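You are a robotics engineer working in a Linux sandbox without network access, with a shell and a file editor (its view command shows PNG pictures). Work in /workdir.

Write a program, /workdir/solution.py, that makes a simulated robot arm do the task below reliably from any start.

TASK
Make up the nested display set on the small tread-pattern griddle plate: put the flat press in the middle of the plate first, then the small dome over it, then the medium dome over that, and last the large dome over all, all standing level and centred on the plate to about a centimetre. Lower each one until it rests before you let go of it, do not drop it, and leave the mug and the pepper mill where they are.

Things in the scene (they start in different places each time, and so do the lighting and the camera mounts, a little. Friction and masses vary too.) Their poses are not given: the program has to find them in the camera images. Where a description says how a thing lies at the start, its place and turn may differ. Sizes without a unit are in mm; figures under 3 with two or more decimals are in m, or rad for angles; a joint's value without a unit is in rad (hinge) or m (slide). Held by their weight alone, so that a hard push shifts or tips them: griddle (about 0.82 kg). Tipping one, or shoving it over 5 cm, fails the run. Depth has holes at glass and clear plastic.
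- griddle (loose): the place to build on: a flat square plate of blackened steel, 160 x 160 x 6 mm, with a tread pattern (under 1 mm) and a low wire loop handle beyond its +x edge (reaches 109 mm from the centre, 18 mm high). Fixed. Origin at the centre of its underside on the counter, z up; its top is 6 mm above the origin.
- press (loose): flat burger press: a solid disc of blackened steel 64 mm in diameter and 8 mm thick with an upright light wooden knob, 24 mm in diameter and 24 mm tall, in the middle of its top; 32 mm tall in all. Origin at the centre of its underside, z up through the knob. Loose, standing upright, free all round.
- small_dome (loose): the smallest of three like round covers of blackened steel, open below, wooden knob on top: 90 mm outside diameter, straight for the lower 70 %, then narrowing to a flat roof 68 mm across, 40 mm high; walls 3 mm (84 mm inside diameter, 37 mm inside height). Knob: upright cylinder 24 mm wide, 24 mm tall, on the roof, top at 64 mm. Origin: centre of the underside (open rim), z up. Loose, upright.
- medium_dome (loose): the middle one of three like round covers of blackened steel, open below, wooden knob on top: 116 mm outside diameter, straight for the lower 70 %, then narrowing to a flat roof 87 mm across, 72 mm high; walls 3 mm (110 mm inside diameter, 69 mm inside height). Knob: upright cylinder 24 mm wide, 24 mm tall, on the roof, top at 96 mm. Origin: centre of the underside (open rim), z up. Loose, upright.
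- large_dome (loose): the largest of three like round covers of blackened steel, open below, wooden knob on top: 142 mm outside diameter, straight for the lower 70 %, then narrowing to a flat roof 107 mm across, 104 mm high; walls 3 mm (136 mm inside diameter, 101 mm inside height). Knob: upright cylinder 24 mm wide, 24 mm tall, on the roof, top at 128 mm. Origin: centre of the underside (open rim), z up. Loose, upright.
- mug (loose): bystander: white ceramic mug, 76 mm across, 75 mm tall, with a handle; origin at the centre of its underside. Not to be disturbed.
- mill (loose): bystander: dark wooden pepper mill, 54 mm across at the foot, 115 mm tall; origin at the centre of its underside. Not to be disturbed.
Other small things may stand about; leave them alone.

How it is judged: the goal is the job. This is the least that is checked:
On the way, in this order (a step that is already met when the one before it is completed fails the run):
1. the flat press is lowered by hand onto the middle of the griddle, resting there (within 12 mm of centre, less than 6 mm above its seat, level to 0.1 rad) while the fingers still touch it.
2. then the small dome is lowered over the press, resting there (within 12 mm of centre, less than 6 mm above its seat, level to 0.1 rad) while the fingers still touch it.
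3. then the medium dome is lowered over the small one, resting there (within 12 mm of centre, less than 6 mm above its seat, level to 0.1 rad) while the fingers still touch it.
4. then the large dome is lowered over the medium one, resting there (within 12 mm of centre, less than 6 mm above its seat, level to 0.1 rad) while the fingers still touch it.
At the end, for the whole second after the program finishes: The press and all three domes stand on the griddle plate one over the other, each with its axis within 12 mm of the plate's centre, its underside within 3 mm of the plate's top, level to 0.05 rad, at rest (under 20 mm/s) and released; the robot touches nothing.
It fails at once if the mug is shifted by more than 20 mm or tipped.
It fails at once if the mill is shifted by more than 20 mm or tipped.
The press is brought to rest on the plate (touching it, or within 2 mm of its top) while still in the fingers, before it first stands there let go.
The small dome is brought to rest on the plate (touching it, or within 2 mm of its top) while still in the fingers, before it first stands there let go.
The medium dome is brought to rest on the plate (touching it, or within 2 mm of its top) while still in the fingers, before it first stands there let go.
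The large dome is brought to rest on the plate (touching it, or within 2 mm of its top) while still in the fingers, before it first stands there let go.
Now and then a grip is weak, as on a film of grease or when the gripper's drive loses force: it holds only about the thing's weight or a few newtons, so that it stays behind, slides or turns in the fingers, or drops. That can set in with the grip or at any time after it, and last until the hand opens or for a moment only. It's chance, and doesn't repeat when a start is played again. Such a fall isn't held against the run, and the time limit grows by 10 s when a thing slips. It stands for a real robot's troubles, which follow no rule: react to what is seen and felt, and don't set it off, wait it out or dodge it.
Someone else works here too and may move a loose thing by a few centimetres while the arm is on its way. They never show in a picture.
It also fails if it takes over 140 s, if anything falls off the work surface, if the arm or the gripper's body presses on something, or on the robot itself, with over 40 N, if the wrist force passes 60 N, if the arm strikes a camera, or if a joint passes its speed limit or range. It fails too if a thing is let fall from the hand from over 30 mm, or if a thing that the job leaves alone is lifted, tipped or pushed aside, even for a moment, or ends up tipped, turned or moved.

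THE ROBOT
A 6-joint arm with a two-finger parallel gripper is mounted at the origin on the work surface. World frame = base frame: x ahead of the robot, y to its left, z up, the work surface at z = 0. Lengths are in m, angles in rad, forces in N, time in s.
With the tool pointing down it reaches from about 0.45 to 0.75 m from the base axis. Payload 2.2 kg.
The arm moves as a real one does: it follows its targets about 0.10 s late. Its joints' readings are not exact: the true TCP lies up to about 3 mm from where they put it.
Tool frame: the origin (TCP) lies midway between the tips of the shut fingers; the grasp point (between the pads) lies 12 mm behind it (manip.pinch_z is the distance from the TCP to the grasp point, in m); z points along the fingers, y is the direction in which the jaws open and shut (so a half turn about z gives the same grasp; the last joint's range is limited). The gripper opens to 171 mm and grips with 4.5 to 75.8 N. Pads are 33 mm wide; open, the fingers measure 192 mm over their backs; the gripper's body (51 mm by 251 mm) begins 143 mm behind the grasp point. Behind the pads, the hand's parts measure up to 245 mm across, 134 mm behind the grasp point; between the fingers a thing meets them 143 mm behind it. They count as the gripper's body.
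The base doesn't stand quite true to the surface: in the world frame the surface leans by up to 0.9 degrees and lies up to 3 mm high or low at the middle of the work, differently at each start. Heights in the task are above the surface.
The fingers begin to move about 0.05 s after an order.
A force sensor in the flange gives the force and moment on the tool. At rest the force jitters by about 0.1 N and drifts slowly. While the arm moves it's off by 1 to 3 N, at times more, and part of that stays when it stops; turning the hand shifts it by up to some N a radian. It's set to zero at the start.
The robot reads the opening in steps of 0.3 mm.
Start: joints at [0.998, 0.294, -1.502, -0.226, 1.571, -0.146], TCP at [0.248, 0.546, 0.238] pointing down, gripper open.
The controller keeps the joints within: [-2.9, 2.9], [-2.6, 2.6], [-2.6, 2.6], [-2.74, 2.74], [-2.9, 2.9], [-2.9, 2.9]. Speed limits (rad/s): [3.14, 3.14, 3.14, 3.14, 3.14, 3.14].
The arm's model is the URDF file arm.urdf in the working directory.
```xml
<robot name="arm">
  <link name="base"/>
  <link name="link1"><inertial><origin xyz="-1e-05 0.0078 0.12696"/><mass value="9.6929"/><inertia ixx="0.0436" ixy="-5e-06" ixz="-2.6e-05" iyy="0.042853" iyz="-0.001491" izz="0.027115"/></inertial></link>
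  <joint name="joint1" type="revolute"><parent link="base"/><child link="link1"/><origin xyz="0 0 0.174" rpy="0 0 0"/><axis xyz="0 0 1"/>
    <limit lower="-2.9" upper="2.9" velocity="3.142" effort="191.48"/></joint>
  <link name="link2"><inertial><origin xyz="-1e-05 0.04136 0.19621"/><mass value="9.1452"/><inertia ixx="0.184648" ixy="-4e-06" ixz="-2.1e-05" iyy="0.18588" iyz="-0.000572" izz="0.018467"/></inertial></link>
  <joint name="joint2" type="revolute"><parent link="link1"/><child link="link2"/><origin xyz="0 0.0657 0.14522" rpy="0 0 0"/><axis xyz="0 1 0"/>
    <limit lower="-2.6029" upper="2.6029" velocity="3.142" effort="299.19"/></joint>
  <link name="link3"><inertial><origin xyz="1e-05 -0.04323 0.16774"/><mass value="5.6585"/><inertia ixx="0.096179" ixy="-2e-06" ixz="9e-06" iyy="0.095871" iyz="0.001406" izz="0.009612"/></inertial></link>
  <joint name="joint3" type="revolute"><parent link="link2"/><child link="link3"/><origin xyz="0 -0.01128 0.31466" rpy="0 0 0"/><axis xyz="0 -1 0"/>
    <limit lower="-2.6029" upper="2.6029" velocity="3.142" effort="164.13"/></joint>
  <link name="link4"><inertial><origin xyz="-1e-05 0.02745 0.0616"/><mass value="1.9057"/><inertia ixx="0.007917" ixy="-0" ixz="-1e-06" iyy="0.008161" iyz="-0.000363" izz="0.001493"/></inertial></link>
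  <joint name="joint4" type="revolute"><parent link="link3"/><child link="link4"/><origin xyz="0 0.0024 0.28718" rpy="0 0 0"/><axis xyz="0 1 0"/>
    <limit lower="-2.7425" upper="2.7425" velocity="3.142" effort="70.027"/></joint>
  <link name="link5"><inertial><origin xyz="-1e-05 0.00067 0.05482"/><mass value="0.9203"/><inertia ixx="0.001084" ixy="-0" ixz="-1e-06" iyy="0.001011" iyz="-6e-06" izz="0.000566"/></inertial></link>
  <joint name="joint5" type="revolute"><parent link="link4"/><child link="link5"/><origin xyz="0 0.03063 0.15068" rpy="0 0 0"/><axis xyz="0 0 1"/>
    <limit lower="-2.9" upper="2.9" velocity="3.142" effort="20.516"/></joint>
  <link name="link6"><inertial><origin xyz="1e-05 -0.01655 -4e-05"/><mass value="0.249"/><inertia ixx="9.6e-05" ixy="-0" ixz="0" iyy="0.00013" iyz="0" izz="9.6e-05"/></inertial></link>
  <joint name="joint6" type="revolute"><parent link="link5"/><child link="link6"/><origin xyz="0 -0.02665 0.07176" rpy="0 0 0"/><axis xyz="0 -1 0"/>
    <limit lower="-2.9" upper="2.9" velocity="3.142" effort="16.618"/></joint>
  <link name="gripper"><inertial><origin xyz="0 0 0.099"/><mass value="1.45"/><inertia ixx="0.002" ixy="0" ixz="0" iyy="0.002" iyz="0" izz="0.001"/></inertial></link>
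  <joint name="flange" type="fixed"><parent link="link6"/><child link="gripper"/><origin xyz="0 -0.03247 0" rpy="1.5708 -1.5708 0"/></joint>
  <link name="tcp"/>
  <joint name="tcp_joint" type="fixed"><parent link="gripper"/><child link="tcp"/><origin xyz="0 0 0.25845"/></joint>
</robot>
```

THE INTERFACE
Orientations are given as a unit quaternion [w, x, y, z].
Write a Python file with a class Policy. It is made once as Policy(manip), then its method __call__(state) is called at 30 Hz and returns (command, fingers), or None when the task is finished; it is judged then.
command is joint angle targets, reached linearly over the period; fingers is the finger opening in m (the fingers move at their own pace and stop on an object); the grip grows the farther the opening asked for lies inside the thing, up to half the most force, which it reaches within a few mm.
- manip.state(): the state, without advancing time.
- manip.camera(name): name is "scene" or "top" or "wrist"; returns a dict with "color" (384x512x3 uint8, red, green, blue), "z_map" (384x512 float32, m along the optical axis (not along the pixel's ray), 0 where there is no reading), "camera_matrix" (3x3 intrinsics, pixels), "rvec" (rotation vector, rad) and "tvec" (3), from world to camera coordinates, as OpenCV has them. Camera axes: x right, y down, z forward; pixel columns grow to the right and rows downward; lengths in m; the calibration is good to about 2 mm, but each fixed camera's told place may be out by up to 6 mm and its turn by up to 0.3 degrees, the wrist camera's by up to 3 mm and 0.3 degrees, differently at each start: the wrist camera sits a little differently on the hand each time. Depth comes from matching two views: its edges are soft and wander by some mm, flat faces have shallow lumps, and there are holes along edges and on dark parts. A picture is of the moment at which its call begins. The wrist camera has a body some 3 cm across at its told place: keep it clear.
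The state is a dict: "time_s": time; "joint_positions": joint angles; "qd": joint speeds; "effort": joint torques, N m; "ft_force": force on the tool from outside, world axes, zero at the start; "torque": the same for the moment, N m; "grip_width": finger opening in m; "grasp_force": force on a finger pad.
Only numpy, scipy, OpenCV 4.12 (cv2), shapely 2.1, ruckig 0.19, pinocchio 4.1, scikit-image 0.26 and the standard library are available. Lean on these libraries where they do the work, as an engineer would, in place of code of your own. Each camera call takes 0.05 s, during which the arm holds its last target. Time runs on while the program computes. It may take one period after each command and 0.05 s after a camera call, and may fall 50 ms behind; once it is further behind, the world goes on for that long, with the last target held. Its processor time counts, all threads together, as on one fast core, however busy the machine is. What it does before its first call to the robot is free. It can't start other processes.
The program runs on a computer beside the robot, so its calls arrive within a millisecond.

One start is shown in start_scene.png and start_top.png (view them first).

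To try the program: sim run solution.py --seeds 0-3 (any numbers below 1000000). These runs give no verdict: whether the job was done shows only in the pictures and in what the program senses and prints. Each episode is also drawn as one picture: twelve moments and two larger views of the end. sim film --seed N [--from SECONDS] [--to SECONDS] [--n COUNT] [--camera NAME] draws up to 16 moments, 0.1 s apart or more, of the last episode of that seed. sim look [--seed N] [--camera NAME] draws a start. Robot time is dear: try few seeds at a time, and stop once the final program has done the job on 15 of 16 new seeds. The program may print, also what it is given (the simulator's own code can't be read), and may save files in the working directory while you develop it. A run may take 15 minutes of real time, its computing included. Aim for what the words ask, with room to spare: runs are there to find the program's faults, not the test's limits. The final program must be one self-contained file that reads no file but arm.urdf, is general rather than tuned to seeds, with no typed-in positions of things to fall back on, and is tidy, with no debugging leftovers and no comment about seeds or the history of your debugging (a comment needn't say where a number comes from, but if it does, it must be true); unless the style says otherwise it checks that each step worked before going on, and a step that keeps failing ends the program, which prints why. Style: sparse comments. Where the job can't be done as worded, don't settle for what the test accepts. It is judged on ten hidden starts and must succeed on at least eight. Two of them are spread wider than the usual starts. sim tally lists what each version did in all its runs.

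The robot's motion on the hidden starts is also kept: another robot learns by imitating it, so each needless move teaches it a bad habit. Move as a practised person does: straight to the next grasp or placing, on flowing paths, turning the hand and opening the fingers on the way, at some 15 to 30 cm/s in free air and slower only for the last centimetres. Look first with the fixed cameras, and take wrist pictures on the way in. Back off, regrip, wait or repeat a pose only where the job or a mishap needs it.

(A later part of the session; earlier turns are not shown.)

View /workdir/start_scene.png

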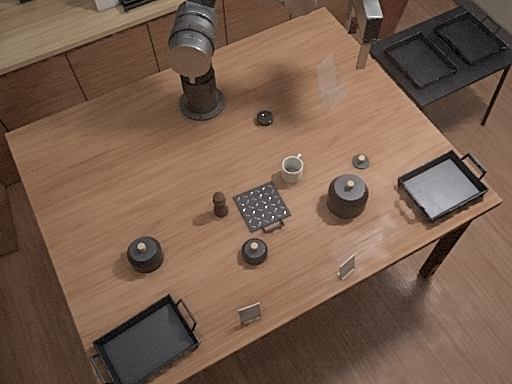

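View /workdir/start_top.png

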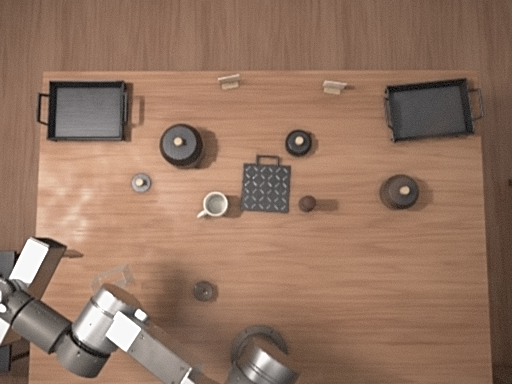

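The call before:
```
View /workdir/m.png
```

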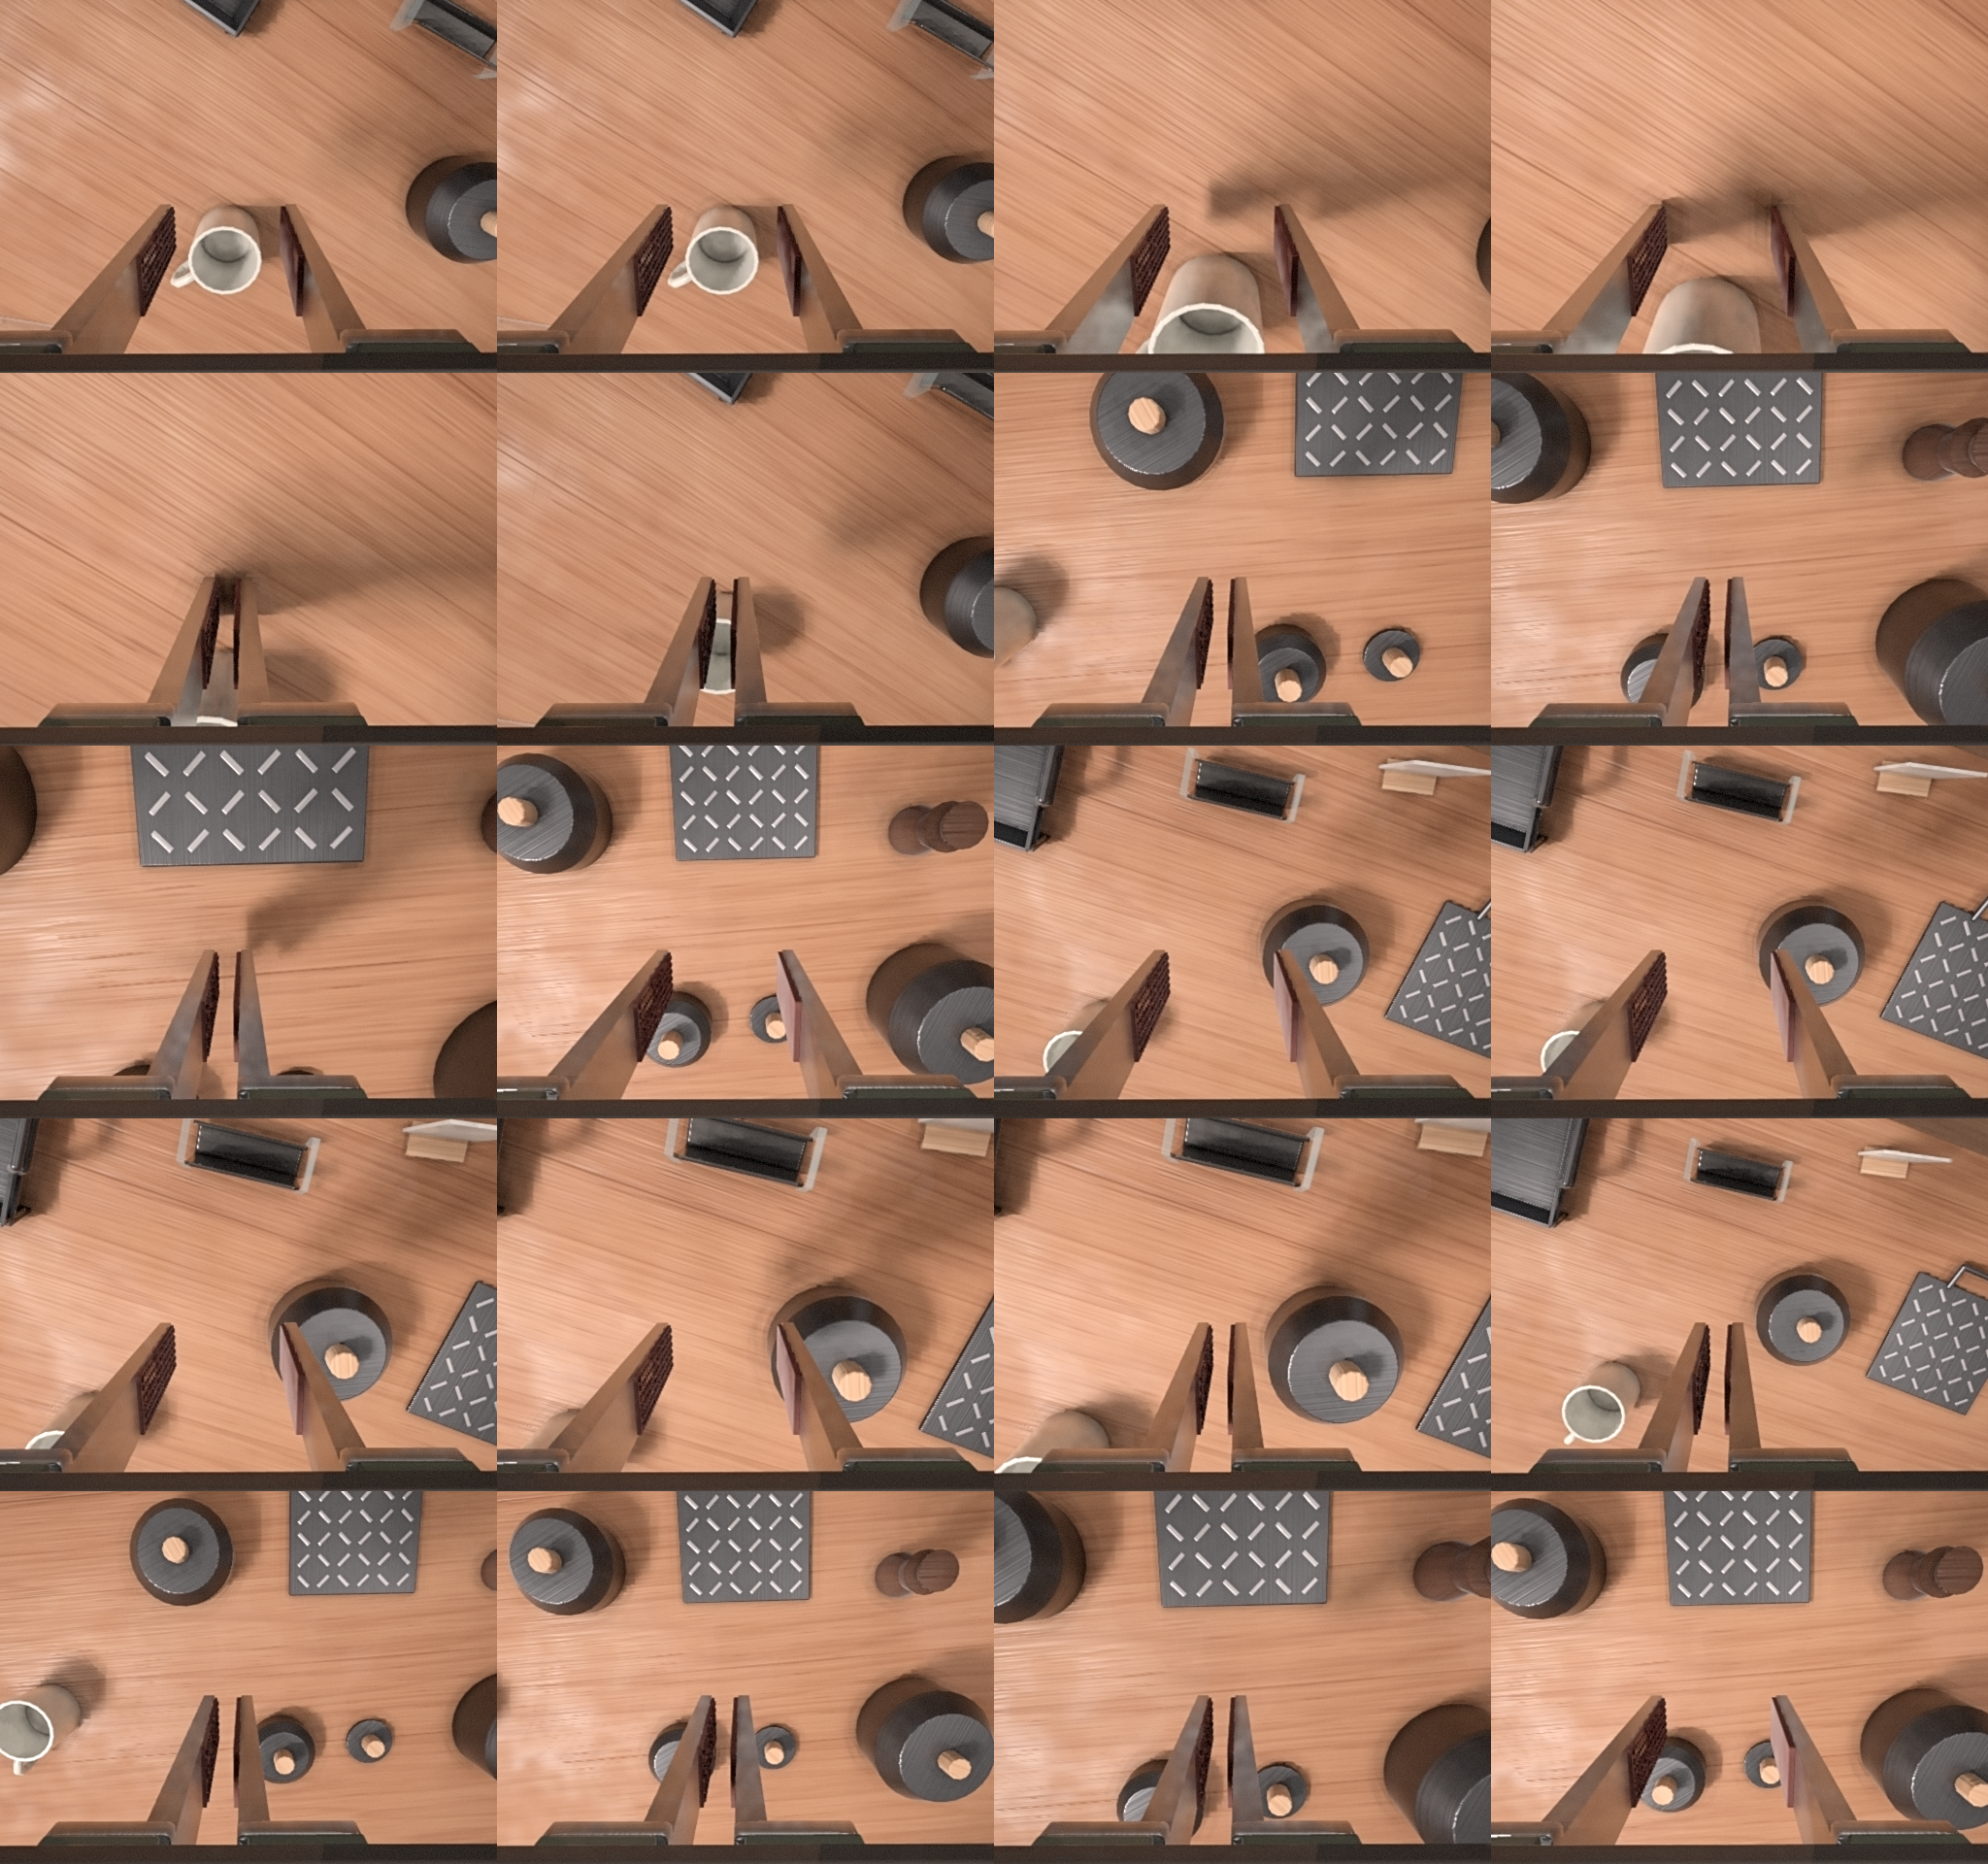

